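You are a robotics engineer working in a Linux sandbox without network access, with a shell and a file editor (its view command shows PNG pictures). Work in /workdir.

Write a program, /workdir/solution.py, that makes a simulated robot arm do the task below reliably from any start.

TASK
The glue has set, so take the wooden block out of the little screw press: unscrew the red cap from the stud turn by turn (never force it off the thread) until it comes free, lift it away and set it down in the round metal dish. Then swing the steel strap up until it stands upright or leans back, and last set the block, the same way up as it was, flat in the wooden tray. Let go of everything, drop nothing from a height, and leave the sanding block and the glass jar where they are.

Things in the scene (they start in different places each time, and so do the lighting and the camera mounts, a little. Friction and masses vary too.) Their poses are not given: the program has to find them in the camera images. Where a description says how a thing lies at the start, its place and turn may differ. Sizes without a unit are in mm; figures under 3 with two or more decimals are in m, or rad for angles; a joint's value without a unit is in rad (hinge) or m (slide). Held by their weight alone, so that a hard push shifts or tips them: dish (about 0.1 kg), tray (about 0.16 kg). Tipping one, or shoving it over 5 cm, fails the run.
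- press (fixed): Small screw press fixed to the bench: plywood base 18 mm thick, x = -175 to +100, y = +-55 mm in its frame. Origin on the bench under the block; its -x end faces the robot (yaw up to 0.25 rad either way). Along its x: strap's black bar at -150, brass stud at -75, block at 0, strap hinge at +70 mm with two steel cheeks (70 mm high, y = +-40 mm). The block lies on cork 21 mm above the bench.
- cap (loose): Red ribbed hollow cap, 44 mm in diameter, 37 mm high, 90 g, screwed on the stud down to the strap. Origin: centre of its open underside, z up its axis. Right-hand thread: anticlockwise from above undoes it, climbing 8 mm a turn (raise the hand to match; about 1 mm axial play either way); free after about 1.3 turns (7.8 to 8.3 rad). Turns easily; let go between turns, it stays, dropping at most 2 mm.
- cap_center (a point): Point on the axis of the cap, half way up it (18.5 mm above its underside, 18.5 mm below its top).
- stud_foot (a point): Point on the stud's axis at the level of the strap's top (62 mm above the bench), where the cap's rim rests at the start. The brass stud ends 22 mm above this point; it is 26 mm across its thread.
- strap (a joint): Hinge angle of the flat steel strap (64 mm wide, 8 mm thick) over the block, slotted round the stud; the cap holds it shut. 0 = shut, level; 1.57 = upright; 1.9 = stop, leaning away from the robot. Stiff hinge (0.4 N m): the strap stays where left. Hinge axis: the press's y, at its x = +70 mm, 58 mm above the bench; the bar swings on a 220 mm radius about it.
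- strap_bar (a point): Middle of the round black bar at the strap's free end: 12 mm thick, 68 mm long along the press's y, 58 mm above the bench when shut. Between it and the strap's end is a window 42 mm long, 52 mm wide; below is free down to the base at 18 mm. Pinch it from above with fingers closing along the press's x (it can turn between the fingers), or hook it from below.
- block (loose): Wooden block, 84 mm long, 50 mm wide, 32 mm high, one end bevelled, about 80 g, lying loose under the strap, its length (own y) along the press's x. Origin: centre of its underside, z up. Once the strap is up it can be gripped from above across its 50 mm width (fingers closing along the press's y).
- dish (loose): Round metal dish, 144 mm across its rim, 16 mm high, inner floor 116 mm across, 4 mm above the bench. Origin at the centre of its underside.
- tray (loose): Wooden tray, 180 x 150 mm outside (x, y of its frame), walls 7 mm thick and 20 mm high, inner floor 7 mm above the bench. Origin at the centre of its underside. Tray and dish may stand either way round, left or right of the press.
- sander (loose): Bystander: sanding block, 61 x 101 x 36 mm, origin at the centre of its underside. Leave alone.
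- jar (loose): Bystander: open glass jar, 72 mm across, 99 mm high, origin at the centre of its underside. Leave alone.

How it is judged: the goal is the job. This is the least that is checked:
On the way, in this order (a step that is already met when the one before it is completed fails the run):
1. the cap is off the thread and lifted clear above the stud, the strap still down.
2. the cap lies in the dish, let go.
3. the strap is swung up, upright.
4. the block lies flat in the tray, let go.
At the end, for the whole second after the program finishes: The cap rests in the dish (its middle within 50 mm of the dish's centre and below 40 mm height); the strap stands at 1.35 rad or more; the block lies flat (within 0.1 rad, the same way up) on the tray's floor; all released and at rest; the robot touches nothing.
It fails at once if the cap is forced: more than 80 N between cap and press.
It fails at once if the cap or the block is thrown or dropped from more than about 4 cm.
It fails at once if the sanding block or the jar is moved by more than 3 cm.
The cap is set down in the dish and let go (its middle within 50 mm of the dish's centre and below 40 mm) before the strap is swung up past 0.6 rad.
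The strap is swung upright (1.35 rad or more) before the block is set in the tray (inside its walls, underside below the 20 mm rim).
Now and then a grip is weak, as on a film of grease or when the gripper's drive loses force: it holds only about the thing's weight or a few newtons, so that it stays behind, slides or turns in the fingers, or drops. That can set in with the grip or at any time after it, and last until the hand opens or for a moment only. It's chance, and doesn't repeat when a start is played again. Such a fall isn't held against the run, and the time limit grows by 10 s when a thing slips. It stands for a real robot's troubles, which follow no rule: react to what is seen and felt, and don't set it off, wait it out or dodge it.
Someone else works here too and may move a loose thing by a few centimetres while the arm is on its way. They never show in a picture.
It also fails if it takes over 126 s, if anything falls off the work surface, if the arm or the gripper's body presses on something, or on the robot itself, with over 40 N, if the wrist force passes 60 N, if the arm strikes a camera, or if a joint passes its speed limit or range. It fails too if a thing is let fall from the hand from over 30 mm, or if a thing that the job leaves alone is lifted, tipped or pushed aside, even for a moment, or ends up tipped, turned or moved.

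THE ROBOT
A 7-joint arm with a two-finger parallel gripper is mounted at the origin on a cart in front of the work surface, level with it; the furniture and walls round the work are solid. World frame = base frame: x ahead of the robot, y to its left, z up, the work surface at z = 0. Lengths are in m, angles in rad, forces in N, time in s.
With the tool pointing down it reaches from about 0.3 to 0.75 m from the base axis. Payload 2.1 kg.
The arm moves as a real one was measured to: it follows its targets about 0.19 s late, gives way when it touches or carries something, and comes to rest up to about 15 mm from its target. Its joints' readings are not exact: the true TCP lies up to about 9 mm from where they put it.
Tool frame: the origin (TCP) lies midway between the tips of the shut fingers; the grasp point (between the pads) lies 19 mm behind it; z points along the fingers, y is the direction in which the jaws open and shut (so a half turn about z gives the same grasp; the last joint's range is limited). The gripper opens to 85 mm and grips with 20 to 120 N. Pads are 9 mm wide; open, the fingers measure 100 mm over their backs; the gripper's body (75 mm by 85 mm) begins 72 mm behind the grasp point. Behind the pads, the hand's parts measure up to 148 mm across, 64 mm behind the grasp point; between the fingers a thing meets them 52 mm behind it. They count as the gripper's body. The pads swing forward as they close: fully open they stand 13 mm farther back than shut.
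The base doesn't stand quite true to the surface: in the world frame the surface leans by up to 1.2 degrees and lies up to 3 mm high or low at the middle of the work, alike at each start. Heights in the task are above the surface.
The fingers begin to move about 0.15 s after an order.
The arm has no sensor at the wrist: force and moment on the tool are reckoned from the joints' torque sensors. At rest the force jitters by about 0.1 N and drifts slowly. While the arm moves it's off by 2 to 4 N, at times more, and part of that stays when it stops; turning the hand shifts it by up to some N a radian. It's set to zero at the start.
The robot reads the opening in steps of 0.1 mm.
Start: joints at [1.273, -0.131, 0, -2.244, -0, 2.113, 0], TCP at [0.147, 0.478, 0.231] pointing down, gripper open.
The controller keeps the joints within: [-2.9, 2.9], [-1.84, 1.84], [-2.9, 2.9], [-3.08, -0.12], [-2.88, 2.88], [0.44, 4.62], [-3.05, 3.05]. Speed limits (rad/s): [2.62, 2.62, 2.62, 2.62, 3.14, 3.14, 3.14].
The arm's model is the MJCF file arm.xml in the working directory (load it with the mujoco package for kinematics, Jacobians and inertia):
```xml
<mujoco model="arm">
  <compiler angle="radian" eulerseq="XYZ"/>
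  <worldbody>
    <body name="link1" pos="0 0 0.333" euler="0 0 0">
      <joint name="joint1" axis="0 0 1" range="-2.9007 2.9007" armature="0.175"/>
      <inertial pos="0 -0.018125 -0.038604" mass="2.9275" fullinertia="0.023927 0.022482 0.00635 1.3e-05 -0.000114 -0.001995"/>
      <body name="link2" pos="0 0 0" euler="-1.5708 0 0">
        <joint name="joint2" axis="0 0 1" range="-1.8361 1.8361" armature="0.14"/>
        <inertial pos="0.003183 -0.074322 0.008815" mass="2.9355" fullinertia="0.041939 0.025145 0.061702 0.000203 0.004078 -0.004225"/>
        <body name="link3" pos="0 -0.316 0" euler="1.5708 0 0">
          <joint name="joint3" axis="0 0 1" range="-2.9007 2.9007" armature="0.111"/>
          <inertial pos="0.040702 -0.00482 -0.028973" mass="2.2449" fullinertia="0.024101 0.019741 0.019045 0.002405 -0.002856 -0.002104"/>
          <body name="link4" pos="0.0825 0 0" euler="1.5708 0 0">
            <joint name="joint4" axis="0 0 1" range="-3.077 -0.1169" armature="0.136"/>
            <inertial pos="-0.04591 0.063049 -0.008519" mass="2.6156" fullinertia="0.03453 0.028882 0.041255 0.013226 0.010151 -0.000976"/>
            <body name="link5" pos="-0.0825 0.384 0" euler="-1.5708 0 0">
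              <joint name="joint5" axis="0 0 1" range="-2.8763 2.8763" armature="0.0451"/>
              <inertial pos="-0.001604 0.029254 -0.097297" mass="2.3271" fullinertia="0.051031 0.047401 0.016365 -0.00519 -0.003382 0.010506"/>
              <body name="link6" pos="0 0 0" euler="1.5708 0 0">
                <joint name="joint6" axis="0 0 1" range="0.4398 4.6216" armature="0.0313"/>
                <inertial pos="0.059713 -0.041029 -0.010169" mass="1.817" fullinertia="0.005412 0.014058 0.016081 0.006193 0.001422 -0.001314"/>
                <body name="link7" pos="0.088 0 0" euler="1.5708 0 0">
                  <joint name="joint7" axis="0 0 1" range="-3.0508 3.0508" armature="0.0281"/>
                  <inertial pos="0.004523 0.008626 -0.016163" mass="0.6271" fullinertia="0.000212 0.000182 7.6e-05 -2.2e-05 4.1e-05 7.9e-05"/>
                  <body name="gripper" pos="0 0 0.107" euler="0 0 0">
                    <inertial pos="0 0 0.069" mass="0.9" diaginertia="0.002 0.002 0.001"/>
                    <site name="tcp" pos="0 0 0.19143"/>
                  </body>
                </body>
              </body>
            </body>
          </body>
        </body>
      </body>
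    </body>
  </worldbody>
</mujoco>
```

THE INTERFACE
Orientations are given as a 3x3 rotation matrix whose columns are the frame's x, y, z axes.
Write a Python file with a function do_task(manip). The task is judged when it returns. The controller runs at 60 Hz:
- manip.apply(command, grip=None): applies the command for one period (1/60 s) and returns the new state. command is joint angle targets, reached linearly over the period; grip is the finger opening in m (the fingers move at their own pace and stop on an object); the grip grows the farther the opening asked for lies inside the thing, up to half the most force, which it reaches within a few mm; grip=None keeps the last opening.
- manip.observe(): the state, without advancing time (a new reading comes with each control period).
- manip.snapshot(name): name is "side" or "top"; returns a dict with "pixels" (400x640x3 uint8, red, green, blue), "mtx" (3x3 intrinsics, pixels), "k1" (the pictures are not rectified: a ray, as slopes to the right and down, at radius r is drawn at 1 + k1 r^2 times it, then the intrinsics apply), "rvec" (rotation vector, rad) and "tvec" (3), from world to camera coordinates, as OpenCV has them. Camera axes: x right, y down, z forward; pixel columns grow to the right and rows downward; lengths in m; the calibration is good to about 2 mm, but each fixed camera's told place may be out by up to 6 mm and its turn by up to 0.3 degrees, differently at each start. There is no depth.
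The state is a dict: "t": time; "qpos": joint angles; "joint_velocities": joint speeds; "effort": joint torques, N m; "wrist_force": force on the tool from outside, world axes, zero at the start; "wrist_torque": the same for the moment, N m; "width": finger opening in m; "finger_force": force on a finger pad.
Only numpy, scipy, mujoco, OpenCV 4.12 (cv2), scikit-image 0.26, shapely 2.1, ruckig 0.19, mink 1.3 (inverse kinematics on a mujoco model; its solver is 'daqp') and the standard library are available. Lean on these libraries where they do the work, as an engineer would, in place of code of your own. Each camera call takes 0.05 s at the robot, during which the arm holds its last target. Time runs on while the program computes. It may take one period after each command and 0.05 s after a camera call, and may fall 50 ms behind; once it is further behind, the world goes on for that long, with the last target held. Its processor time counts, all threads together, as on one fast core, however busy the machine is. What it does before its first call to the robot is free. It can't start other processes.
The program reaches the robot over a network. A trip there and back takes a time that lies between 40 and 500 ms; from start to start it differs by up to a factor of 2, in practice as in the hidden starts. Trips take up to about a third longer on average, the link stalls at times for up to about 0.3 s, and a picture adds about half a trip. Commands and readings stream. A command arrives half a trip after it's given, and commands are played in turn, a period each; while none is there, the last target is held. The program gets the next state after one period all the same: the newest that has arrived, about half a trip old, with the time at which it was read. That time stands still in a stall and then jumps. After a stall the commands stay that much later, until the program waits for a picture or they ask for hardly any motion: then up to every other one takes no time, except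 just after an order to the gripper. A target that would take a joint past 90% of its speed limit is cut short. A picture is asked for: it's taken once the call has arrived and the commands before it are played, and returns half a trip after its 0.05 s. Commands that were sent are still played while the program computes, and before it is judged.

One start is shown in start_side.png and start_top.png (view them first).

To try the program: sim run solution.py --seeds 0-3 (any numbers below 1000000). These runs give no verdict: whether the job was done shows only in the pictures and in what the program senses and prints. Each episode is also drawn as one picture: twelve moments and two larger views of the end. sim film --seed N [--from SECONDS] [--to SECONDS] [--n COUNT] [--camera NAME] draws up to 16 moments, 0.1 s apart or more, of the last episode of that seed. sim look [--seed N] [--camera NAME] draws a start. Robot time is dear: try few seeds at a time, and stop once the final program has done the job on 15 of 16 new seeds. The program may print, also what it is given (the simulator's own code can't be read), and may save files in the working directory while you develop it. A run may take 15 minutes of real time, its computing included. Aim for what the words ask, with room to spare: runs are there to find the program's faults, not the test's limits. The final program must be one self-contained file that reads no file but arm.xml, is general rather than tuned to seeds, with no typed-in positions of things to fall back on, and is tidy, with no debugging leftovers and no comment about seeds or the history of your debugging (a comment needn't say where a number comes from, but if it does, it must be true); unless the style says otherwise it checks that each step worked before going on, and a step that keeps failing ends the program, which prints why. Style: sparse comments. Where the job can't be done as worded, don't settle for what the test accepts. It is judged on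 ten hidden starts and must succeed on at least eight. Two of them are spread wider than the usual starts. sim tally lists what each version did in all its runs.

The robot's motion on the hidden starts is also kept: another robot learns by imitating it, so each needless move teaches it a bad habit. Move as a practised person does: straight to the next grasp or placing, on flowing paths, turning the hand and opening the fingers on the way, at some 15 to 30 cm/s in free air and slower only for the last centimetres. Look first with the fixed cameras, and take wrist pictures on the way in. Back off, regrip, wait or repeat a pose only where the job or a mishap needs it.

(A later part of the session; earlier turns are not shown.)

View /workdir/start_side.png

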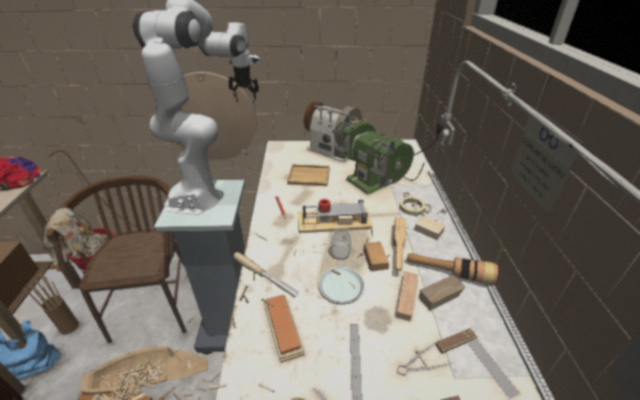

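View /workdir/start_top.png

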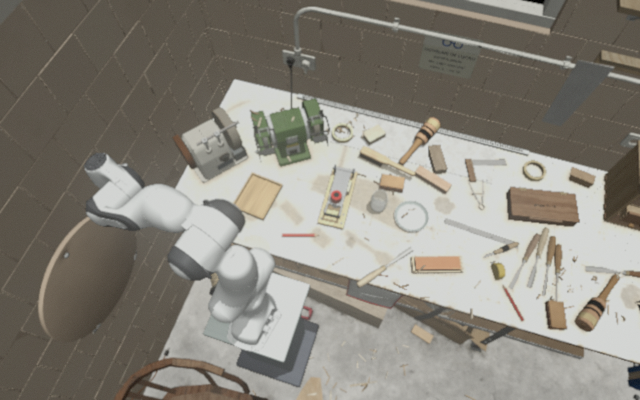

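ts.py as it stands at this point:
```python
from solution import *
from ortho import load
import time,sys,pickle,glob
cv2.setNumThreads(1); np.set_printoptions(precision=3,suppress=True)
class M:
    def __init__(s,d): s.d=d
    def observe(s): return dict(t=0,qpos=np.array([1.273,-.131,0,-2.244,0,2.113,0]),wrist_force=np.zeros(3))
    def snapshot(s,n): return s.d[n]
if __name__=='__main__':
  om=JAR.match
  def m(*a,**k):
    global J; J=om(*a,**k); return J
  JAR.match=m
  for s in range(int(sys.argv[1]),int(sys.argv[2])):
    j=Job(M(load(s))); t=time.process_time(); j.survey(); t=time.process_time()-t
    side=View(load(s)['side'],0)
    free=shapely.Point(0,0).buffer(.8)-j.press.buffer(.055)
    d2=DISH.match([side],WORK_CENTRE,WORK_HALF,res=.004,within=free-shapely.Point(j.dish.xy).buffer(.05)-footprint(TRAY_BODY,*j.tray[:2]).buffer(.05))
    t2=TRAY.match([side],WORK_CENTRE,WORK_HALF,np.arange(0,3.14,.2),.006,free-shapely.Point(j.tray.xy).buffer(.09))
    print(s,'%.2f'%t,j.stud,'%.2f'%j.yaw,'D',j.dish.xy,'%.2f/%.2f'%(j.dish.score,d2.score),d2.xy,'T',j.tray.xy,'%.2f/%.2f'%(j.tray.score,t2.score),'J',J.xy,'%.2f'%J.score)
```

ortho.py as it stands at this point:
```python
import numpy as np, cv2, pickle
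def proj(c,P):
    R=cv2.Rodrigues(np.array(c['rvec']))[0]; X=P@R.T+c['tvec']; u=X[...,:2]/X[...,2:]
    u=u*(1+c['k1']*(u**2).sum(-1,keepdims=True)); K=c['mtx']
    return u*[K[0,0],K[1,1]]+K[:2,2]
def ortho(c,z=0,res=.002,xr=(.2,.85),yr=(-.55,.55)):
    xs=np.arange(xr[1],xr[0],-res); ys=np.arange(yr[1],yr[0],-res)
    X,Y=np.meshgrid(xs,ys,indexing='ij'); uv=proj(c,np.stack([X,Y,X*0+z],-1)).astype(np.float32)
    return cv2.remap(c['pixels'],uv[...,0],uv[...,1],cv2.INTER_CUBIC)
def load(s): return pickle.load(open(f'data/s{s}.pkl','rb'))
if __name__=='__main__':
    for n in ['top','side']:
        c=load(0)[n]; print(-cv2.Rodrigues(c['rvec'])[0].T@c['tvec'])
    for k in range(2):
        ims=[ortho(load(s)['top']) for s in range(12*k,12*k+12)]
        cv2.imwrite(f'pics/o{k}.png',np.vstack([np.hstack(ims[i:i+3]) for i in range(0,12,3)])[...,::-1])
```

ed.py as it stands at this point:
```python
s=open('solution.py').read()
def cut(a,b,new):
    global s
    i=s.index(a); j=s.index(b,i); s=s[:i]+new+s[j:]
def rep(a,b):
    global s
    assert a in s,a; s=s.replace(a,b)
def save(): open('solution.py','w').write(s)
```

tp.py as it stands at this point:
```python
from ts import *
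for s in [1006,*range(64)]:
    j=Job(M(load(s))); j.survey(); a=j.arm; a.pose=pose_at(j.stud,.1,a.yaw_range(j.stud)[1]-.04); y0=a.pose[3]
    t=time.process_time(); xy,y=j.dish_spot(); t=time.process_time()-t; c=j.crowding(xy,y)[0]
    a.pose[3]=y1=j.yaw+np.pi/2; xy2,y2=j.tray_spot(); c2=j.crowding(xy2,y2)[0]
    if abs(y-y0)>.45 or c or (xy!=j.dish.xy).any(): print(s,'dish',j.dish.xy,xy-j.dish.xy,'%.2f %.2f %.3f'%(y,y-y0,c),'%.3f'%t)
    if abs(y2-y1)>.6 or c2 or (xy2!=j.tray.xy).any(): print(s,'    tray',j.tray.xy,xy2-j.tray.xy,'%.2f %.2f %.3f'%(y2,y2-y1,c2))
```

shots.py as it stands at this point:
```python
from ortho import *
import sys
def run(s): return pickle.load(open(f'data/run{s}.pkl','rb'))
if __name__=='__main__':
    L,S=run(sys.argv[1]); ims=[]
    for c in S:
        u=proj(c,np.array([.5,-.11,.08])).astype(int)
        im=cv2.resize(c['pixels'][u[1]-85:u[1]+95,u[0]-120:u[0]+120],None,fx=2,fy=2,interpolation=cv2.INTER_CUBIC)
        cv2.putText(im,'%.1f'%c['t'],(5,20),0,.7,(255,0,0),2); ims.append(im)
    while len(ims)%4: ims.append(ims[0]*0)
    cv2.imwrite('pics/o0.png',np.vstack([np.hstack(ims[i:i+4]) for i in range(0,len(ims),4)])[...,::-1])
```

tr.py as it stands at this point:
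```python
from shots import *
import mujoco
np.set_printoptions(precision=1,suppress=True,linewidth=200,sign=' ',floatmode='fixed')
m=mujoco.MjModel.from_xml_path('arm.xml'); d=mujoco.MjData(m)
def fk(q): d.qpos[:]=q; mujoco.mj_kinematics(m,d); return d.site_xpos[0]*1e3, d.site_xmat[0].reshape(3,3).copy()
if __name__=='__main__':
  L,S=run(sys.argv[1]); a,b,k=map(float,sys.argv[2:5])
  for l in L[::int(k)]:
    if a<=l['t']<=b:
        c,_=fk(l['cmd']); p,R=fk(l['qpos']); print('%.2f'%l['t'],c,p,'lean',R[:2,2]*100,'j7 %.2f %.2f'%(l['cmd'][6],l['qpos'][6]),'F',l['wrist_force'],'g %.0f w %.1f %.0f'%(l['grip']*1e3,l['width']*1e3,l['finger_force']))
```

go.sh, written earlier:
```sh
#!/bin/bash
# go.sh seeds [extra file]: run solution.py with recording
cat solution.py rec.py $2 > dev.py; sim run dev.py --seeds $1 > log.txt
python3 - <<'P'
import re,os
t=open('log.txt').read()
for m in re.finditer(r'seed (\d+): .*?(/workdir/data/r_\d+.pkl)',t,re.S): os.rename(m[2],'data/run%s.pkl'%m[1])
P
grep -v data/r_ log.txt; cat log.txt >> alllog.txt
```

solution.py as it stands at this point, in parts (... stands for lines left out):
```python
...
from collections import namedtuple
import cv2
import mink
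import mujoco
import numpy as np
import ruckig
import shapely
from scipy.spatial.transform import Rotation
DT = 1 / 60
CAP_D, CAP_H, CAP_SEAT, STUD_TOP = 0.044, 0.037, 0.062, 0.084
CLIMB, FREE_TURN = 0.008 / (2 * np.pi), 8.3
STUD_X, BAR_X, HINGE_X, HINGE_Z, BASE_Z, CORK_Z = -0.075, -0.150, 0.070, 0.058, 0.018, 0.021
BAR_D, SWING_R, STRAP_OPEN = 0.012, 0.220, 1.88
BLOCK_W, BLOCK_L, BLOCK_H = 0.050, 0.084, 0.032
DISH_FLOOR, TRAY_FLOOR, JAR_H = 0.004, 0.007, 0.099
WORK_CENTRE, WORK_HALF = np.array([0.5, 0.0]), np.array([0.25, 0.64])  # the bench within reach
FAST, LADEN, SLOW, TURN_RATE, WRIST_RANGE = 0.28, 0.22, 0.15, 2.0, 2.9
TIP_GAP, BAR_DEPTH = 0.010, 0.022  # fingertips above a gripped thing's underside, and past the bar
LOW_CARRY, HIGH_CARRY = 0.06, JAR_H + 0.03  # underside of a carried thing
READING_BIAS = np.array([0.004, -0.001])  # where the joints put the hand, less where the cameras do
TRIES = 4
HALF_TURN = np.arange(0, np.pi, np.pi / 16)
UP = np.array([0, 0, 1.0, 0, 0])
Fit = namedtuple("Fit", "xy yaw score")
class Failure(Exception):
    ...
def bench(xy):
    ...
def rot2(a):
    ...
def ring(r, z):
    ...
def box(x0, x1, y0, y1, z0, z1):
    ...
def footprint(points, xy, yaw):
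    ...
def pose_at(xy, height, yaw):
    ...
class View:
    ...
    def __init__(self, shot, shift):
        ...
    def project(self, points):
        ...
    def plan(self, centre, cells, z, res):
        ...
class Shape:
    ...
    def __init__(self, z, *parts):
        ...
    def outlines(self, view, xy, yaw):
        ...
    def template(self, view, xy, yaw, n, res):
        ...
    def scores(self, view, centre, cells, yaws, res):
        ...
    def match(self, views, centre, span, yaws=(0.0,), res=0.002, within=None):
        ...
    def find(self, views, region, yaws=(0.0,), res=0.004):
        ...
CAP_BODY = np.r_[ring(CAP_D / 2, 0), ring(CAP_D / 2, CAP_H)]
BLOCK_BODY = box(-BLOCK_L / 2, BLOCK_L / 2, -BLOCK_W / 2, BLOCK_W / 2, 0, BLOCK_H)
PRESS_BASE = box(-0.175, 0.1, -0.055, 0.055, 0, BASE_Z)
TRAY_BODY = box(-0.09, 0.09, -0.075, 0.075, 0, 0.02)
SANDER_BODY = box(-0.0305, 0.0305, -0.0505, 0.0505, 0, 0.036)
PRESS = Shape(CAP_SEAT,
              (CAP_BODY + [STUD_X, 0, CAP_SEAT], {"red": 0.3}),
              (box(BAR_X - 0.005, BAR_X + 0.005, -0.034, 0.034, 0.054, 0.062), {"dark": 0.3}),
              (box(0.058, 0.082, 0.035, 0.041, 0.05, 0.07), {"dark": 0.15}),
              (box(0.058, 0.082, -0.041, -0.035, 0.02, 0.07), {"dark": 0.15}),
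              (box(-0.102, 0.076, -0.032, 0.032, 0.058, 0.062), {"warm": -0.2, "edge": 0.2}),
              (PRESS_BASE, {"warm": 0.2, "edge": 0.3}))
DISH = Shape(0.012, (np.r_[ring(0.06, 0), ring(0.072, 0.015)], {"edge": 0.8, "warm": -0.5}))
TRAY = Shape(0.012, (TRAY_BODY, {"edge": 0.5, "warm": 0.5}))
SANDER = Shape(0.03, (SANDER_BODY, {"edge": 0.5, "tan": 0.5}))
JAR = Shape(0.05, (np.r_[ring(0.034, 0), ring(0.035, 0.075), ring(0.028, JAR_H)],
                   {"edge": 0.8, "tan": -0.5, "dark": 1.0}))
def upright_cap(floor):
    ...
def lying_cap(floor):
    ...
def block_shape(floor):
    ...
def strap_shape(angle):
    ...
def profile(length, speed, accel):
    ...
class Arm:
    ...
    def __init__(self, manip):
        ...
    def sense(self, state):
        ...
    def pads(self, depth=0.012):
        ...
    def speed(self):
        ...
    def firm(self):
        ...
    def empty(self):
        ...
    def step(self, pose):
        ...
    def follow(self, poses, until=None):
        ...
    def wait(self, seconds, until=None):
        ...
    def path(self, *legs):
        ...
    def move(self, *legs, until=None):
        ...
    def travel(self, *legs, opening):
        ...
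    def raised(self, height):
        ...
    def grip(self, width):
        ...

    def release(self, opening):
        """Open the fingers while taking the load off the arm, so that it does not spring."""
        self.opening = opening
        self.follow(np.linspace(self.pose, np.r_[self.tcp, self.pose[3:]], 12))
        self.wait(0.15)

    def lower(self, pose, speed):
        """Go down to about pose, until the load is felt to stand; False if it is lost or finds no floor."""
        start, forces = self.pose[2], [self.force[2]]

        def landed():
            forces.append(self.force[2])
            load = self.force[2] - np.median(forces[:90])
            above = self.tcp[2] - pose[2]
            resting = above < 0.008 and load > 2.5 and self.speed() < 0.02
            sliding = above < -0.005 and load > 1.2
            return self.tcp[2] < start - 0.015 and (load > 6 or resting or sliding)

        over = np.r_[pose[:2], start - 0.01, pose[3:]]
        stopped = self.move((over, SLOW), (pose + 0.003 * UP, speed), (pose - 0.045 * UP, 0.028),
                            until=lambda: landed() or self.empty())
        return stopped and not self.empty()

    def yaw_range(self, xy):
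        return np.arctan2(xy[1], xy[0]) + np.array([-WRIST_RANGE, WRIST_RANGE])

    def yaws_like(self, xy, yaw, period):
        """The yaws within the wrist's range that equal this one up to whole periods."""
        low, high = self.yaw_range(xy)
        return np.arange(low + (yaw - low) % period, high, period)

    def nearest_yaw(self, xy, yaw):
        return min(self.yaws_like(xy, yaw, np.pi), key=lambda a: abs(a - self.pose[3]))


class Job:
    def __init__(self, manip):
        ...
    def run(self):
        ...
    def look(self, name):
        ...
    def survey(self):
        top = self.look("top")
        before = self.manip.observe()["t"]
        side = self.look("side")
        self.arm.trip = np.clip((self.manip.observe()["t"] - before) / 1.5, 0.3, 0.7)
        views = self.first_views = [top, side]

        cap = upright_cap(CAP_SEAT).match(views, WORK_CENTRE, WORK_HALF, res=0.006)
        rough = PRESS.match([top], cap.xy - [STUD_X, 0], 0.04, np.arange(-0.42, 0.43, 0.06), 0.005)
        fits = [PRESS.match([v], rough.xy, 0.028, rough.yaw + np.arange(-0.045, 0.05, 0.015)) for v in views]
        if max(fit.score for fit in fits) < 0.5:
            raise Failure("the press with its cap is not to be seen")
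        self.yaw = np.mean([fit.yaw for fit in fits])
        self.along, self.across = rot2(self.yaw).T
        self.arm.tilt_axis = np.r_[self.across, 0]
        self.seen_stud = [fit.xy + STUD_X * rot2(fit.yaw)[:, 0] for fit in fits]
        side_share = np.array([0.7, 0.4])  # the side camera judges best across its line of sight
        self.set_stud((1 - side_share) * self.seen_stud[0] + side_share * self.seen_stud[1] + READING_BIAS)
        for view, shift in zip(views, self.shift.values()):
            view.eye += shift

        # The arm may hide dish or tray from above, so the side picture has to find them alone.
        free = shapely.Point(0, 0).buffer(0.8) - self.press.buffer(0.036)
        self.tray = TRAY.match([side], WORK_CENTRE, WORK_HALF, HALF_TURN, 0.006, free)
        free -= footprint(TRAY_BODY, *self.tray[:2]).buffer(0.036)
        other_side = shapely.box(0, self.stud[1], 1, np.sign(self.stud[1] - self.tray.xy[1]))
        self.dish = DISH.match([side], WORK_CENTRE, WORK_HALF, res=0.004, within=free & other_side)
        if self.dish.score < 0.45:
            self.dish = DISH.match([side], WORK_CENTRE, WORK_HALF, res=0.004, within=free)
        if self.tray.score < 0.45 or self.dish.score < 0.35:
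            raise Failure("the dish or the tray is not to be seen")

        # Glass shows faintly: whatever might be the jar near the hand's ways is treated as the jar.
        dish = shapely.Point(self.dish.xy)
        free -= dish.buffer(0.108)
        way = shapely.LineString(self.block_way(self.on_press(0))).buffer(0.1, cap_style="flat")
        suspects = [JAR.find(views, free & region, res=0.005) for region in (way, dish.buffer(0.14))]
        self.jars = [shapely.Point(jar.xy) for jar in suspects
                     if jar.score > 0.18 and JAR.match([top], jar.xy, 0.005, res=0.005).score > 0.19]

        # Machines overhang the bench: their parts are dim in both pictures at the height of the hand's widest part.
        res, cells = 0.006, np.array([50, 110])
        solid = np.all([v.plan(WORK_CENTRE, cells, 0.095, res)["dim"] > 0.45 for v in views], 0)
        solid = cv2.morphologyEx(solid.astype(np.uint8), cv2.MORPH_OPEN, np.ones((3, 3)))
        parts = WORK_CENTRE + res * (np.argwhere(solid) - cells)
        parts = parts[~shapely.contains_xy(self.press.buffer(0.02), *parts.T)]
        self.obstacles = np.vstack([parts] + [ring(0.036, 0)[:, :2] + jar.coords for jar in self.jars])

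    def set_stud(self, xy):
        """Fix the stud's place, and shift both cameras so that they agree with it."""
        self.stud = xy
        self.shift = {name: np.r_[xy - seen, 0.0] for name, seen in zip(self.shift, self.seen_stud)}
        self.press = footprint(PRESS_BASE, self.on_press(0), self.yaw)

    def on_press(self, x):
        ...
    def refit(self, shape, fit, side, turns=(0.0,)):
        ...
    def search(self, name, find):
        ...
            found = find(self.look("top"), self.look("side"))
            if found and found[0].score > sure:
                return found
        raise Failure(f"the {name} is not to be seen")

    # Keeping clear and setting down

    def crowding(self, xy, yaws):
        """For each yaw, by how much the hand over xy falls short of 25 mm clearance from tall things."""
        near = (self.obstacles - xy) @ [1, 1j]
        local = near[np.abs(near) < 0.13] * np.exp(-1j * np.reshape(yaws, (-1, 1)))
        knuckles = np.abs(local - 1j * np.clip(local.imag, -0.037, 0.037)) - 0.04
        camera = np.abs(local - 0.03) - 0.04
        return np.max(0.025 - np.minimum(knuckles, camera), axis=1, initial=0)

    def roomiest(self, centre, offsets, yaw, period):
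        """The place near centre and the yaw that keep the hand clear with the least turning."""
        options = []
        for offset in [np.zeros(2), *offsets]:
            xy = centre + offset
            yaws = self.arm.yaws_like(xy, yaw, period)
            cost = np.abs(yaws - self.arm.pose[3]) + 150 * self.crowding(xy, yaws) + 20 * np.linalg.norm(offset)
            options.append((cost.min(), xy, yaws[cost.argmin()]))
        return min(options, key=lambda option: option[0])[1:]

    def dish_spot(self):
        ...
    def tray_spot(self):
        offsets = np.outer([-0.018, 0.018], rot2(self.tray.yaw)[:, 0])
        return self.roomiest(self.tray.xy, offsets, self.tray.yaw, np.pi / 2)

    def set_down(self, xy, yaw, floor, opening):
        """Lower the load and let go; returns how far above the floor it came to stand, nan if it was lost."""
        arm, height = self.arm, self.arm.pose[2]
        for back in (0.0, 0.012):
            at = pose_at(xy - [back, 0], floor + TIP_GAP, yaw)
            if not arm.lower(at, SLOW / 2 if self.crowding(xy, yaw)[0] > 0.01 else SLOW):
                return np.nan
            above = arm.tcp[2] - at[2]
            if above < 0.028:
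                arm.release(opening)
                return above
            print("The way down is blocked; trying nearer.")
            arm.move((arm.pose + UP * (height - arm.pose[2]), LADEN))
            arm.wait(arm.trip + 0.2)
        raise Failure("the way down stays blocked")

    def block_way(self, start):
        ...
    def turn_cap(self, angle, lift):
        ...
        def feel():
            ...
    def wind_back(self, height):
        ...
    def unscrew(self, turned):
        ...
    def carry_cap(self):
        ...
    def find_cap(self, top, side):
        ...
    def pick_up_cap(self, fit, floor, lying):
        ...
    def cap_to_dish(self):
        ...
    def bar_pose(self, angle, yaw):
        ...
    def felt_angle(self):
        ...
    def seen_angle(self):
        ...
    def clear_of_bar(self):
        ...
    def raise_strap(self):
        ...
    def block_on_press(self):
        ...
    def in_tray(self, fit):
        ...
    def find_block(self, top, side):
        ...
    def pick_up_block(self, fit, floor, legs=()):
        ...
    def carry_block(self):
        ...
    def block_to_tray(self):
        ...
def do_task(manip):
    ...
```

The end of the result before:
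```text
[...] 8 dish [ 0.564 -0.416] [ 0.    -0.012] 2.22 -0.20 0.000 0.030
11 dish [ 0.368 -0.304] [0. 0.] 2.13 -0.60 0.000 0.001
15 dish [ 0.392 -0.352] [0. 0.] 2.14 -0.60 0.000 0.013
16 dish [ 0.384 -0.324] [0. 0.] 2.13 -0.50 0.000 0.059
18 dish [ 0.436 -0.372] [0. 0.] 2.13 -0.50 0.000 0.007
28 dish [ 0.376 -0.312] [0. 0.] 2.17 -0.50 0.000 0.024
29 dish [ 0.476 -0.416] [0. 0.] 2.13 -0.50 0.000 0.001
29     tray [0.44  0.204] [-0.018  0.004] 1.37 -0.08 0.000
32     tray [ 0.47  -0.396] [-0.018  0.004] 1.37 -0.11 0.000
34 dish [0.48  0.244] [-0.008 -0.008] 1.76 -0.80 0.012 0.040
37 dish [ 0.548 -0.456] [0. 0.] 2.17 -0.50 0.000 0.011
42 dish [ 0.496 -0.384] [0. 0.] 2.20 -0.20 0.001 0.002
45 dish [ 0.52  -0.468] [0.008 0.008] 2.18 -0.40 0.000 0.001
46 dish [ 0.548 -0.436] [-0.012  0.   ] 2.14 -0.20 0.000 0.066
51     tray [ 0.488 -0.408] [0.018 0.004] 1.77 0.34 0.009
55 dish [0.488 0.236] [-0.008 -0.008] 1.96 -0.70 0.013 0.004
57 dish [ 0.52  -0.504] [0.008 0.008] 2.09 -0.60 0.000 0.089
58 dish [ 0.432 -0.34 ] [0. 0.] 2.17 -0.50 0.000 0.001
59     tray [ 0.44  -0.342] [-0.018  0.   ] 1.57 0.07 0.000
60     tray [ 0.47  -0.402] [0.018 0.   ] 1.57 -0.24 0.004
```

```bash
cd /workdir; cat > tc3.py <<'E'
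from ts import *
from ortho import ortho
ims=[]
for s in [1006,20,34,37,61,40,4,51,3]:
    d=load(s); j=Job(M(d)); j.survey(); a=j.arm; im=ortho(d['top']); px=lambda p:np.round((np.array([.85,.55])-p)[...,::-1]/.002).astype(np.int32)
    for p in j.obstacles: cv2.circle(im,px(p).tolist(),1,(255,0,0),-1)
    a.pose=pose_at(j.stud,.1,1.5 if s in(1006,20) else a.yaw_range(j.stud)[1]-.04); P=[j.dish_spot()]; a.pose[3]=j.yaw+np.pi/2; P.append(j.tray_spot())
    for xy,y in P: cv2.polylines(im,[px(np.array(footprint(box(-.04,.04,-.074,.074,0,0),xy,y).exterior.coords))],True,(0,0,255))
    ims.append(im)
cv2.imwrite('pics/o0.png',np.vstack([np.hstack(ims[i:i+3]) for i in range(0,9,3)])[...,::-1])
E
python3 tc3.py
```

View /workdir/pics/o0.png

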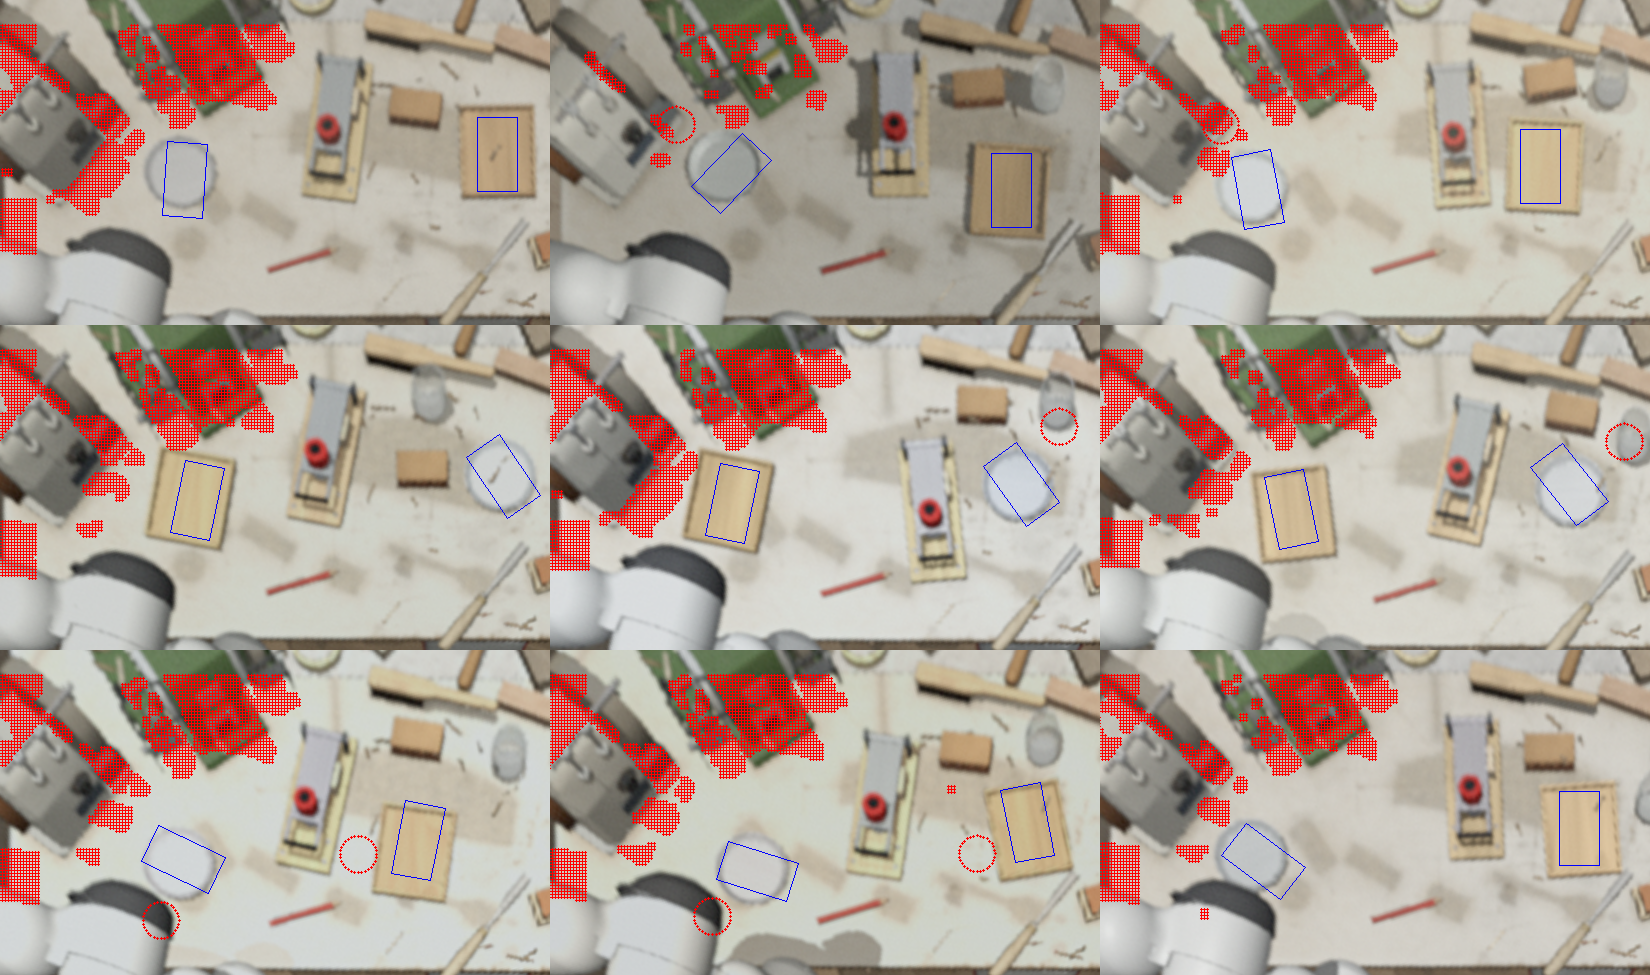

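```bash
cd /workdir; python3 - <<'E'
from ortho import *
from scipy.optimize import least_squares
d=load(8); o={n:proj(d[n],np.array([.6,.25,.1])).astype(int)-[75,50] for n in ['top','side']}
for name,a,b in [('right rest',(785,205),(1440,402)),('left rest',(495,283),(1262,258)),('left shield corner',(432,190),(1228,132)),('left shield front',(462,270),(1190,185)),('base corner',(583,358),(1275,450))]:
    r=least_squares(lambda p:np.r_[proj(d['top'],p)-o['top']-np.array(a)/5.5+.4,proj(d['side'],p)-o['side']-(np.array(b)-[825,0])/5.5+.4],[.6,.2,.1]); print(name,r.x.round(3),r.fun.round(1))
E
```

```text
right rest [ 0.715 -0.02   0.138] [ 0.  -0.4 -0.3  0.2]
left rest [0.597 0.175 0.15 ] [-0.1 -2.8 -2.3  1.8]
left shield corner [0.585 0.202 0.255] [-0.   0.7  0.6 -0.5]
left shield front [0.549 0.172 0.222] [-0.  -0.6 -0.5  0.4]
base corner [0.614 0.129 0.01 ] [-0. -0. -0.  0.]
```

```bash
cd /workdir; python3 - <<'E'
from ed import *
cut("        # Machines overhang","\n    def set_stud",'''        # The machines at the back of the bench are dim in both pictures, well above the bench.
        res, cells = 0.006, np.array([50, 110])
        solid = np.all([v.plan(WORK_CENTRE, cells, 0.075, res)["dim"] > 0.45 for v in views], 0)
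        solid = cv2.morphologyEx(solid.astype(np.uint8), cv2.MORPH_OPEN, np.ones((5, 5)))
        parts = WORK_CENTRE + res * (np.argwhere(solid) - cells)
        self.machines = parts[shapely.contains_xy(free.buffer(0.015), *parts.T)]
''')
cut("    def crowding","    def roomiest",'''    def crowding(self, xy, yaws):
        """For each yaw, by how much the hand over xy comes too close to the jar or a machine."""
        ahead = (self.machines[:, 0] > xy[0]) & (np.abs(self.machines[:, 1] - xy[1]) < 0.07)
        limit = self.machines[ahead, 0].min(initial=np.inf) - OVERHANG
        front = xy[0] + 0.04 + np.maximum(0.037 * np.abs(np.sin(yaws)), 0.04 * np.cos(yaws))  # knuckle or camera
        excess = np.maximum(0, front - limit)
        for jar in self.jars:
            local = complex(jar.x - xy[0], jar.y - xy[1]) * np.exp(-1j * yaws)
            excess += np.maximum(0, 0.095 - np.abs(local - 1j * np.clip(local.imag, -0.037, 0.037)))
        return excess

''')
rep("TRIES = 4\n","OVERHANG = 0.075  # room left for a machine's rests and clear guards, which the pictures hardly show\nTRIES = 4\n")
rep("self.arm.yaws_like(xy, yaw, period)","self.arm.yaws_like(xy, yaw, period, slack=0.3)")
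cut("    def yaws_like","    def nearest_yaw",'''    def yaws_like(self, xy, yaw, period, slack=0.0):
        """The yaws within the wrist's range that equal this one up to whole periods, give or take slack."""
        low, high = self.yaw_range(xy)
        return np.arange(low - slack + (yaw - low + slack) % period, high + slack, period).clip(low, high)

''')
rep("[-0.018, 0.018]","[-0.012, 0.012]")
rep("arm.lower(at, SLOW / 2 if self.crowding(xy, yaw)[0] > 0.01 else SLOW)","arm.lower(at)")
rep("def lower(self, pose, speed)","def lower(self, pose)"); rep("0.003 * UP, speed)","0.003 * UP, SLOW)")
save()
E
export OMP_NUM_THREADS=1; python3 tp.py | grep -v 'dish.* -0\.[2-5].*\] \[0. 0.\]'; ./go.sh 1003,1006,1013,37,57 | grep -v -e set_stud -e drawn
cat > chk.py <<'E'
from shots import *
# largest quick force change while the hand is open or carrying
for s in sys.argv[1].split(','):
    L,S=run(s); F=np.array([l['wrist_force'] for l in L]); t=np.array([l['t'] for l in L]); ff=np.array([l['finger_force'] for l in L])
    from scipy.ndimage import median_filter, maximum_filter1d
    dev=np.linalg.norm(F-median_filter(F,(121,1)),axis=1); free=maximum_filter1d(ff,40)<20
    g=np.array([l['grip']<.035 for l in L]); e=np.flatnonzero(np.diff(g.astype(int))); a,b=e[-2]+90,e[-1]-40
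    k=np.argmax(dev*free*(t>20)); print(s,'open %.1f N at %.1f'%(dev[k],t[k]),'block carry %.1f N at %.1f'%(dev[a:b].max(),t[a+dev[a:b].argmax()]))
E
python3 chk.py 1003,1006,1013,37,57
```

```text
seed 1003: ran (40.6 s, 0.33 s of it while the program computed)
  peaks (forces smoothed over 0.04 s; joint_speed as a share of its limit): {'wrist_N': 9.72, 'joint_speed': 0.64}; upsets: ['dish was moved 34 mm at 4.8 s']
  printed:
    0.0 survey  dish [ 0.564 -0.432] tray [0.44  0.102] jars 1
    5.8 grip True w 0.0403 off [-0.0028 -0.0031  0.0006]
    11.5 grip True w 0.0414 off [ 0.0059 -0.0056 -0.0021]
    17.8 refit Fit(xy=([ 0.555, -0.405]), yaw=(0.0), score=0.720878005027771) 
    20.5 lower True h 0.0131 off [-0.0044  0.0029  0.0129]
    24.4 grip True w 0.0090 off [-0.0012  0.0007  0.0001]
    27.9 raise_strap  1.80
    27.9 block_on_press Fit(xy=([ 0.5213, -0.2227]), yaw=(1.6457963267948965), score=0.6251047253608704) (array([ 0.5213, -0.2247]), np.float64(1.65))
    32.3 grip True w 0.0472 off [0.0005 0.0017 0.0032]
    34.8 refit Fit(xy=([0.449, 0.099]), yaw=(0.09634954084936209), score=0.6087617874145508) 
    36.8 lower True h 0.0189 off [-0.003   0.0017  0.0143]
seed 1006: ran (41.61 s, 0.31 s of it while the program computed)
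  peaks (forces smoothed over 0.04 s; joint_speed as a share of its limit): {'wrist_N': 23.86, 'joint_speed': 0.64}; upsets: ['dish was moved 27 mm at 3.4 s']
  printed:
    0.0 survey  dish [0.5   0.172] tray [ 0.542 -0.444] jars 0
    5.7 grip True w 0.0407 off [-0.002  -0.0012  0.0002]
    11.3 grip True w 0.0411 off [ 0.0075 -0.0018 -0.0016]
    18.1 refit Fit(xy=([0.533, 0.166]), yaw=(0.0), score=0.6658598184585571) 
    20.3 lower True h 0.0255 off [-0.0044 -0.0015  0.0183]
    The cap is not where it should be; looking for it.
    21.7 refit Fit(xy=([0.53 , 0.169]), yaw=(0.0), score=0.5421916246414185) 
    21.7 find_cap (Fit(xy=([0.515 , 0.1613]), yaw=0.0, score=0.7726414203643799), 0.002, False) 
    25.8 grip True w 0.0090 off [-0.0001 -0.0015  0.0002]
    29.3 raise_strap  1.80
    29.3 block_on_press Fit(xy=([ 0.629 , -0.1384]), yaw=(1.4432963267948966), score=0.5371209383010864) (array([ 0.627 , -0.1384]), np.float64(1.44))
    33.5 grip True w 0.0472 off [0.     0.0022 0.0032]
    36.0 refit Fit(xy=([ 0.548, -0.45 ]), yaw=(5.551115123125783e-17), score=0.7748574614524841) 
    38.1 lower True h 0.0199 off [-0.004   0.0076  0.0177]
seed 1013: ran (40.21 s, 0.28 s of it while the program computed)
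  peaks (forces smoothed over 0.04 s; joint_speed as a share of its limit): {'wrist_N': 9.45, 'joint_speed': 0.64}; upsets: ['dish was moved 30 mm at 17.2 s']
  printed:
    0.0 survey  dish [ 0.516 -0.476] tray [0.422 0.18 ] jars 0
    5.8 grip True w 0.0403 off [-0.0018  0.0013  0.0001]
    11.5 grip True w 0.0414 off [ 0.0064 -0.0046 -0.0028]
    17.8 refit Fit(xy=([ 0.552, -0.467]), yaw=(0.0), score=0.7374004125595093) 
    20.4 lower True h 0.0124 off [-0.004   0.006   0.0188]
    24.4 grip True w 0.0090 off [-0.001   0.0009  0.0003]
    27.9 raise_strap  1.80
    27.9 block_on_press Fit(xy=([ 0.4966, -0.2727]), yaw=(1.5407963267948965), score=0.5801535844802856) (array([ 0.4946, -0.2707]), np.float64(1.54))
    31.8 grip True w 0.0486 off [0.0003 0.004  0.0013]
    35.0 refit Fit(xy=([0.431, 0.18 ]), yaw=(3.045243112740431), score=0.6915042996406555) 
    36.8 lower True h 0.0195 off [-0.0064  0.0003  0.0129]
seed 37: ran (39.72 s, 0.33 s of it while the program computed)
  peaks (forces smoothed over 0.04 s; joint_speed as a share of its limit): {'wrist_N': 15.87, 'joint_speed': 0.64}
  printed:
    0.0 survey  dish [ 0.548 -0.456] tray [0.5   0.156] jars 0
    5.5 grip True w 0.0413 off [-0.002  -0.001   0.0001]
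    11.1 grip True w 0.0415 off [ 0.0053 -0.0027 -0.0021]
    17.8 refit Fit(xy=([ 0.551, -0.453]), yaw=(0.0), score=0.7674891352653503) 
    20.2 lower True h 0.0132 off [-0.0045  0.0023  0.0144]
    24.4 grip True w 0.0090 off [-0.0011  0.0006 -0.0002]
    27.8 raise_strap  1.81
    27.8 block_on_press Fit(xy=([ 0.6271, -0.1195]), yaw=(1.3832963267948966), score=0.5721622109413147) (array([ 0.6251, -0.1195]), np.float64(1.38))
    32.1 grip True w 0.0473 off [-0.0007 -0.0026  0.0035]
    34.5 refit Fit(xy=([0.5  , 0.153]), yaw=(2.945243112740431), score=0.6585700511932373) 
    36.3 lower True h 0.0196 off [-0.0036 -0.      0.0117]
seed 57: ran (44.43 s, 0.33 s of it while the program computed)
  peaks (forces smoothed over 0.04 s; joint_speed as a share of its limit): {'wrist_N': 15.0, 'joint_speed': 0.64}
  printed:
    0.0 survey  dish [ 0.52  -0.504] tray [0.398 0.264] jars 1
    5.8 grip True w 0.0417 off [-0.0017  0.0004  0.0005]
    11.5 grip True w 0.0415 off [ 0.0052 -0.0017 -0.0018]
    The grip on the cap gave way; gripping again.
    13.2 grip True w 0.0413 off [ 0.0033  0.0006 -0.0008]
    20.3 refit Fit(xy=([ 0.52 , -0.501]), yaw=(0.0), score=0.7532092332839966) 
    22.8 lower True h 0.0147 off [-0.0033  0.0044  0.0131]
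    27.3 grip True w 0.0090 off [-0.0016  0.0006 -0.0004]
    30.8 raise_strap  1.81
    30.8 block_on_press Fit(xy=([ 0.6407, -0.1053]), yaw=(1.4957963267948966), score=0.6100819110870361) (array([ 0.6427, -0.1033]), np.float64(1.5))
    35.3 grip True w 0.0473 off [-0.0004  0.0036  0.0024]
    38.4 refit Fit(xy=([0.401, 0.264]), yaw=(5.551115123125783e-17), score=0.6697235107421875) 
    40.5 lower True h 0.0191 off [-0.0019 -0.0041  0.0181]
5 run
1003 open 3.5 N at 29.4 block carry 2.1 N at 33.3
1006 open 7.5 N at 21.4 block carry 2.2 N at 36.0
1013 open 3.9 N at 29.0 block carry 2.1 N at 33.8
37 open 2.6 N at 21.9 block carry 57.6 N at 34.4
57 open 4.4 N at 32.3 block carry 18.8 N at 36.8
Traceback (most recent call last):
  File "/workdir/tp.py", line 4, in <module>
    t=time.process_time(); xy,y=j.dish_spot(); t=time.process_time()-t; c=j.crowding(xy,y)[0]
                                                                          ~~~~~~~~~~~~~~~~^^^
IndexError: invalid index to scalar variable.
```

```bash
cd /workdir; python3 tr.py 1006 17.9 21.8 8; echo; python3 tr.py 37 33.6 35.4 4; echo; python3 tr.py 57 36.3 37.4 4
```

```text
17.96 [ 488.2  170.9  147.9] [ 509.5   95.6  142.8] lean [-1.9 -0.3] j7 -2.69 -2.75 F [ 5.7  2.7 -0.3] g 26 w 40.6 63
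18.52 [ 488.0  172.0  147.9] [ 488.4  172.6  143.4] lean [-1.7 -0.6] j7 -2.69 -2.70 F [ 5.6  4.7 -0.9] g 26 w 40.6 63
18.62 [ 490.2  171.6  147.2] [ 488.6  172.1  143.4] lean [-1.7 -0.6] j7 -2.70 -2.70 F [ 5.7  4.3 -0.9] g 26 w 40.6 63
18.81 [ 500.3  169.8  144.2] [ 488.9  171.5  143.4] lean [-1.7 -0.6] j7 -2.74 -2.70 F [ 5.6  4.4 -0.9] g 26 w 40.6 63
18.93 [ 513.3  167.4  140.0] [ 488.9  171.5  143.4] lean [-1.7 -0.6] j7 -2.79 -2.70 F [ 5.6  4.5 -0.9] g 26 w 40.6 63
19.08 [ 520.4  166.1  132.6] [ 489.0  171.3  143.4] lean [-1.7 -0.6] j7 -2.82 -2.70 F [ 5.5  4.5 -0.8] g 26 w 40.6 63
19.19 [ 521.0  166.0  116.7] [ 490.8  170.5  144.0] lean [-1.5 -0.5] j7 -2.82 -2.72 F [ 4.7  5.1 -0.7] g 26 w 40.6 63
19.34 [ 521.0  166.0   96.9] [ 499.8  167.8  143.9] lean [-1.2 -0.4] j7 -2.82 -2.76 F [ 5.6  4.4  0.3] g 26 w 40.6 63
19.47 [ 521.0  166.0   77.0] [ 508.4  165.1  139.6] lean [-1.1 -0.4] j7 -2.82 -2.79 F [ 5.6  3.7  0.4] g 26 w 40.6 63
19.62 [ 521.0  166.0   57.1] [ 514.1  164.2  125.2] lean [-1.0 -0.3] j7 -2.82 -2.80 F [ 5.5  4.1  0.5] g 26 w 40.6 63
19.74 [ 521.0  166.0   38.4] [ 516.7  164.9  107.7] lean [-1.1 -0.4] j7 -2.82 -2.81 F [ 5.4  3.7  0.6] g 26 w 40.6 63
19.81 [ 521.0  166.0   27.7] [ 517.7  165.3   97.4] lean [-1.2 -0.4] j7 -2.82 -2.81 F [ 5.6  3.0 -0.0] g 26 w 40.6 63
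19.98 [ 521.0  166.0   24.2] [ 517.4  164.8   75.8] lean [-1.2 -0.5] j7 -2.82 -2.81 F [ 4.7  3.1  0.2] g 26 w 40.6 63
20.12 [ 521.0  166.0   20.4] [ 517.6  164.8   55.8] lean [-1.0 -0.4] j7 -2.82 -2.81 F [ 4.8  4.1 -0.6] g 26 w 40.6 63
20.26 [ 521.0  166.0   16.7] [ 516.3  164.4   35.9] lean [-1.5 -0.6] j7 -2.82 -2.81 F [ 4.8  3.5 -2.1] g 26 w 40.6 63
20.39 [ 518.6  165.2   26.2] [ 517.2  164.6   34.1] lean [-0.9 -0.4] j7 -2.82 -2.81 F [-5.3 -0.6  9.5] g 65 w 40.6 63
20.54 [ 516.6  164.5   34.5] [ 517.4  164.7   34.0] lean [-0.7 -0.3] j7 -2.82 -2.81 F [-3.9 -0.1  9.5] g 65 w 40.6 63
20.65 [ 516.6  164.5   34.6] [ 517.9  164.9   33.9] lean [-0.5 -0.2] j7 -2.82 -2.81 F [-2.2  0.7  8.7] g 75 w 40.6 63
20.74 [ 516.6  164.5   37.7] [ 518.0  164.9   33.9] lean [-0.4 -0.2] j7 -2.82 -2.81 F [-1.6  0.9  7.2] g 75 w 45.3 0
20.94 [ 516.6  164.5   51.4] [ 518.2  165.0   34.3] lean [-0.4 -0.2] j7 -2.82 -2.81 F [ 1.8  2.4  2.8] g 75 w 65.0 0
21.08 [ 516.6  164.5   77.2] [ 518.2  165.0   34.3] lean [-0.3 -0.2] j7 -2.82 -2.81 F [ 1.8  2.4  2.5] g 75 w 68.6 0
21.20 [ 516.6  164.5  111.2] [ 518.4  165.0   34.6] lean [-0.3 -0.2] j7 -2.82 -2.81 F [ 4.4  3.7 -0.5] g 75 w 74.9 0
21.30 [ 516.6  164.5  143.9] [ 519.5  165.4   37.0] lean [ 0.1 -0.1] j7 -2.82 -2.81 F [ 4.9  3.6 -1.0] g 75 w 74.9 0
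21.47 [ 516.6  164.5  166.7] [ 518.7  165.1   53.0] lean [-0.5 -0.2] j7 -2.82 -2.81 F [ 2.0  2.6 -2.7] g 75 w 74.9 0
21.62 [ 516.6  164.5  177.4] [ 518.1  165.0   86.4] lean [-1.2 -0.5] j7 -2.82 -2.81 F [ 1.5  2.9 -3.2] g 75 w 74.9 0
21.69 [ 516.6  164.5  179.0] [ 519.7  165.5  107.7] lean [-0.9 -0.3] j7 -2.82 -2.81 F [ 5.5  4.1 -0.3] g 75 w 74.9 0

33.67 [ 573.4   37.4   77.6] [632.6 -39.3  70.0] lean [-0.0  0.1] j7 -2.04 -1.62 F [ 0.7 -1.1 -1.8] g 32 w 47.3 63
33.74 [ 565.8   49.7   77.7] [625.5 -28.6  69.3] lean [-0.9  0.2] j7 -2.11 -1.68 F [ 0.3 -1.6 -1.9] g 32 w 47.3 63
33.81 [ 558.2   62.1   77.9] [617.9 -16.8  69.1] lean [-1.5  0.2] j7 -2.17 -1.74 F [ 1.1 -2.1 -1.7] g 32 w 47.3 63
33.85 [ 550.5   74.4   78.0] [613.2  -9.0  69.3] lean [-1.7  0.2] j7 -2.24 -1.78 F [ 0.8 -1.7 -1.1] g 32 w 47.3 63
33.92 [ 542.9   86.8   78.1] [ 605.6    4.0   69.8] lean [-1.9  0.1] j7 -2.30 -1.84 F [ 1.4 -2.9 -1.0] g 32 w 47.3 63
34.01 [ 535.2   99.1   78.2] [ 594.6   22.2   70.5] lean [-2.0  0.1] j7 -2.36 -1.93 F [ 1.2 -2.7 -2.1] g 32 w 47.3 63
34.03 [ 527.6  111.5   78.3] [ 591.6   27.2   70.7] lean [-2.1  0.1] j7 -2.42 -1.95 F [ 1.1 -3.3 -1.1] g 32 w 47.3 63
34.08 [ 520.1  123.6   78.5] [ 585.5   36.8   71.0] lean [-2.1  0.0] j7 -2.48 -2.00 F [ 0.7 -2.9 -1.3] g 32 w 47.3 63
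34.21 [ 513.2  134.7   78.6] [ 570.8   58.9   71.7] lean [-2.2 -0.1] j7 -2.54 -2.11 F [ 1.4 -4.3 -1.3] g 32 w 47.3 63
34.27 [ 507.6  143.7   78.6] [ 563.1   70.3   71.9] lean [-2.3 -0.1] j7 -2.58 -2.17 F [ 1.2 -4.3 -2.1] g 32 w 47.3 63
34.34 [ 503.6  150.2   78.7] [ 555.3   81.9   72.0] lean [-2.3 -0.2] j7 -2.61 -2.23 F [ 1.7 -5.4 -1.3] g 32 w 47.3 63
34.41 [ 501.2  154.0   78.7] [ 548.9   90.7   72.5] lean [-2.0 -0.7] j7 -2.63 -2.29 F [ 1.7 -9.0 -1.8] g 32 w 46.5 84
34.44 [ 500.2  155.7   78.8] [ 545.7   92.1   72.9] lean [-2.0 -0.8] j7 -2.64 -2.32 F [ 1.9 -8.0 -1.4] g 32 w 46.5 84
34.51 [ 500.0  156.0   78.8] [ 538.1  100.8   73.3] lean [-2.2 -0.9] j7 -2.64 -2.39 F [ 2.3 -6.1 -1.7] g 32 w 46.5 84
35.04 [ 500.0  156.0   78.7] [ 501.7  158.5   74.5] lean [-2.2 -1.1] j7 -2.64 -2.62 F [ 2.8 -5.1 -1.2] g 32 w 46.5 84
35.11 [ 500.0  155.7   77.7] [ 501.9  157.6   74.6] lean [-2.2 -1.1] j7 -2.64 -2.62 F [ 2.9 -5.1 -1.1] g 32 w 46.5 84
35.17 [ 500.0  155.0   75.3] [ 502.1  157.1   74.6] lean [-2.2 -1.1] j7 -2.64 -2.62 F [ 2.8 -5.3 -1.1] g 32 w 46.5 84
35.23 [ 500.0  154.0   72.2] [ 502.2  156.9   74.6] lean [-2.2 -1.1] j7 -2.65 -2.62 F [ 2.8 -5.2 -1.0] g 32 w 46.5 84
35.30 [ 500.0  153.3   69.4] [ 502.2  156.9   74.6] lean [-2.2 -1.1] j7 -2.65 -2.62 F [ 2.6 -5.1 -1.1] g 32 w 46.5 84
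35.35 [ 500.0  153.0   66.6] [ 502.2  156.9   74.6] lean [-2.2 -1.1] j7 -2.65 -2.63 F [ 2.7 -5.2 -1.1] g 32 w 46.5 84

36.39 [638.5 -40.8  77.0] [ 647.0 -102.2   62.9] lean [ 1.3  1.2] j7 -1.60 -1.68 F [ 0.6 -2.8 -1.1] g 32 w 47.3 63
36.45 [632.8 -32.9  77.1] [ 647.6 -100.6   67.5] lean [ 1.4  1.2] j7 -1.63 -1.68 F [ 0.8 -3.6 -0.9] g 32 w 47.3 63
36.52 [625.3 -23.4  77.2] [648.5 -96.4  71.2] lean [ 1.6  1.2] j7 -1.66 -1.67 F [ 0.6 -3.3 -0.2] g 32 w 47.3 63
36.59 [616.7 -12.4  77.2] [649.8 -88.2  73.2] lean [ 1.7  1.3] j7 -1.70 -1.66 F [ 0.8 -2.8 -1.1] g 32 w 47.3 63
36.66 [607.6  -1.0  77.3] [651.1 -78.3  73.5] lean [ 1.7  1.3] j7 -1.75 -1.64 F [ 0.8 -2.6 -0.9] g 32 w 47.3 63
36.73 [ 598.5   10.5   77.4] [652.1 -67.3  73.3] lean [ 1.6  1.4] j7 -1.79 -1.63 F [ 1.2 -2.1 -0.4] g 32 w 47.3 63
36.79 [ 589.5   21.9   77.5] [652.6 -56.4  72.8] lean [ 1.5  1.4] j7 -1.83 -1.62 F [ 1.0 -1.1 -0.0] g 32 w 47.3 63
36.86 [ 580.4   33.4   77.6] [649.7 -49.2  71.9] lean [ 0.7  1.1] j7 -1.87 -1.62 F [-3.5 -6.4  1.7] g 32 w 47.1 67
36.92 [ 571.4   44.8   77.7] [645.1 -44.4  71.0] lean [ 0.1  0.9] j7 -1.91 -1.62 F [-1.6 -4.7  1.2] g 32 w 47.1 67
36.98 [ 562.3   56.3   77.8] [640.9 -40.0  70.5] lean [-0.5  0.9] j7 -1.95 -1.63 F [-0.7 -4.3  1.5] g 32 w 47.1 67
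37.00 [ 553.2   67.8   77.9] [638.5 -37.4  70.3] lean [-0.8  0.9] j7 -1.99 -1.64 F [-1.0 -5.5  2.3] g 32 w 47.1 67
37.07 [ 544.2   79.2   78.0] [631.4 -29.4  70.5] lean [-1.5  0.9] j7 -2.02 -1.67 F [-0.9 -4.7  0.6] g 32 w 47.1 67
37.17 [ 535.1   90.7   78.1] [620.5 -12.9  71.2] lean [-2.0  0.9] j7 -2.06 -1.72 F [ 1.6 -2.0 -0.9] g 32 w 47.1 67
37.23 [ 526.1  102.1   78.2] [ 613.3    1.6   71.3] lean [-1.9  0.9] j7 -2.10 -1.76 F [ 2.8 -0.7 -0.5] g 32 w 47.1 67
37.33 [ 517.0  113.6   78.3] [ 601.8   22.4   71.0] lean [-2.0  0.9] j7 -2.13 -1.81 F [ 1.5 -0.6 -0.7] g 32 w 47.1 67
37.38 [ 507.9  125.0   78.4] [ 593.8   34.8   70.7] lean [-2.1  0.8] j7 -2.17 -1.84 F [ 0.8 -1.1 -0.1] g 32 w 47.1 67
```

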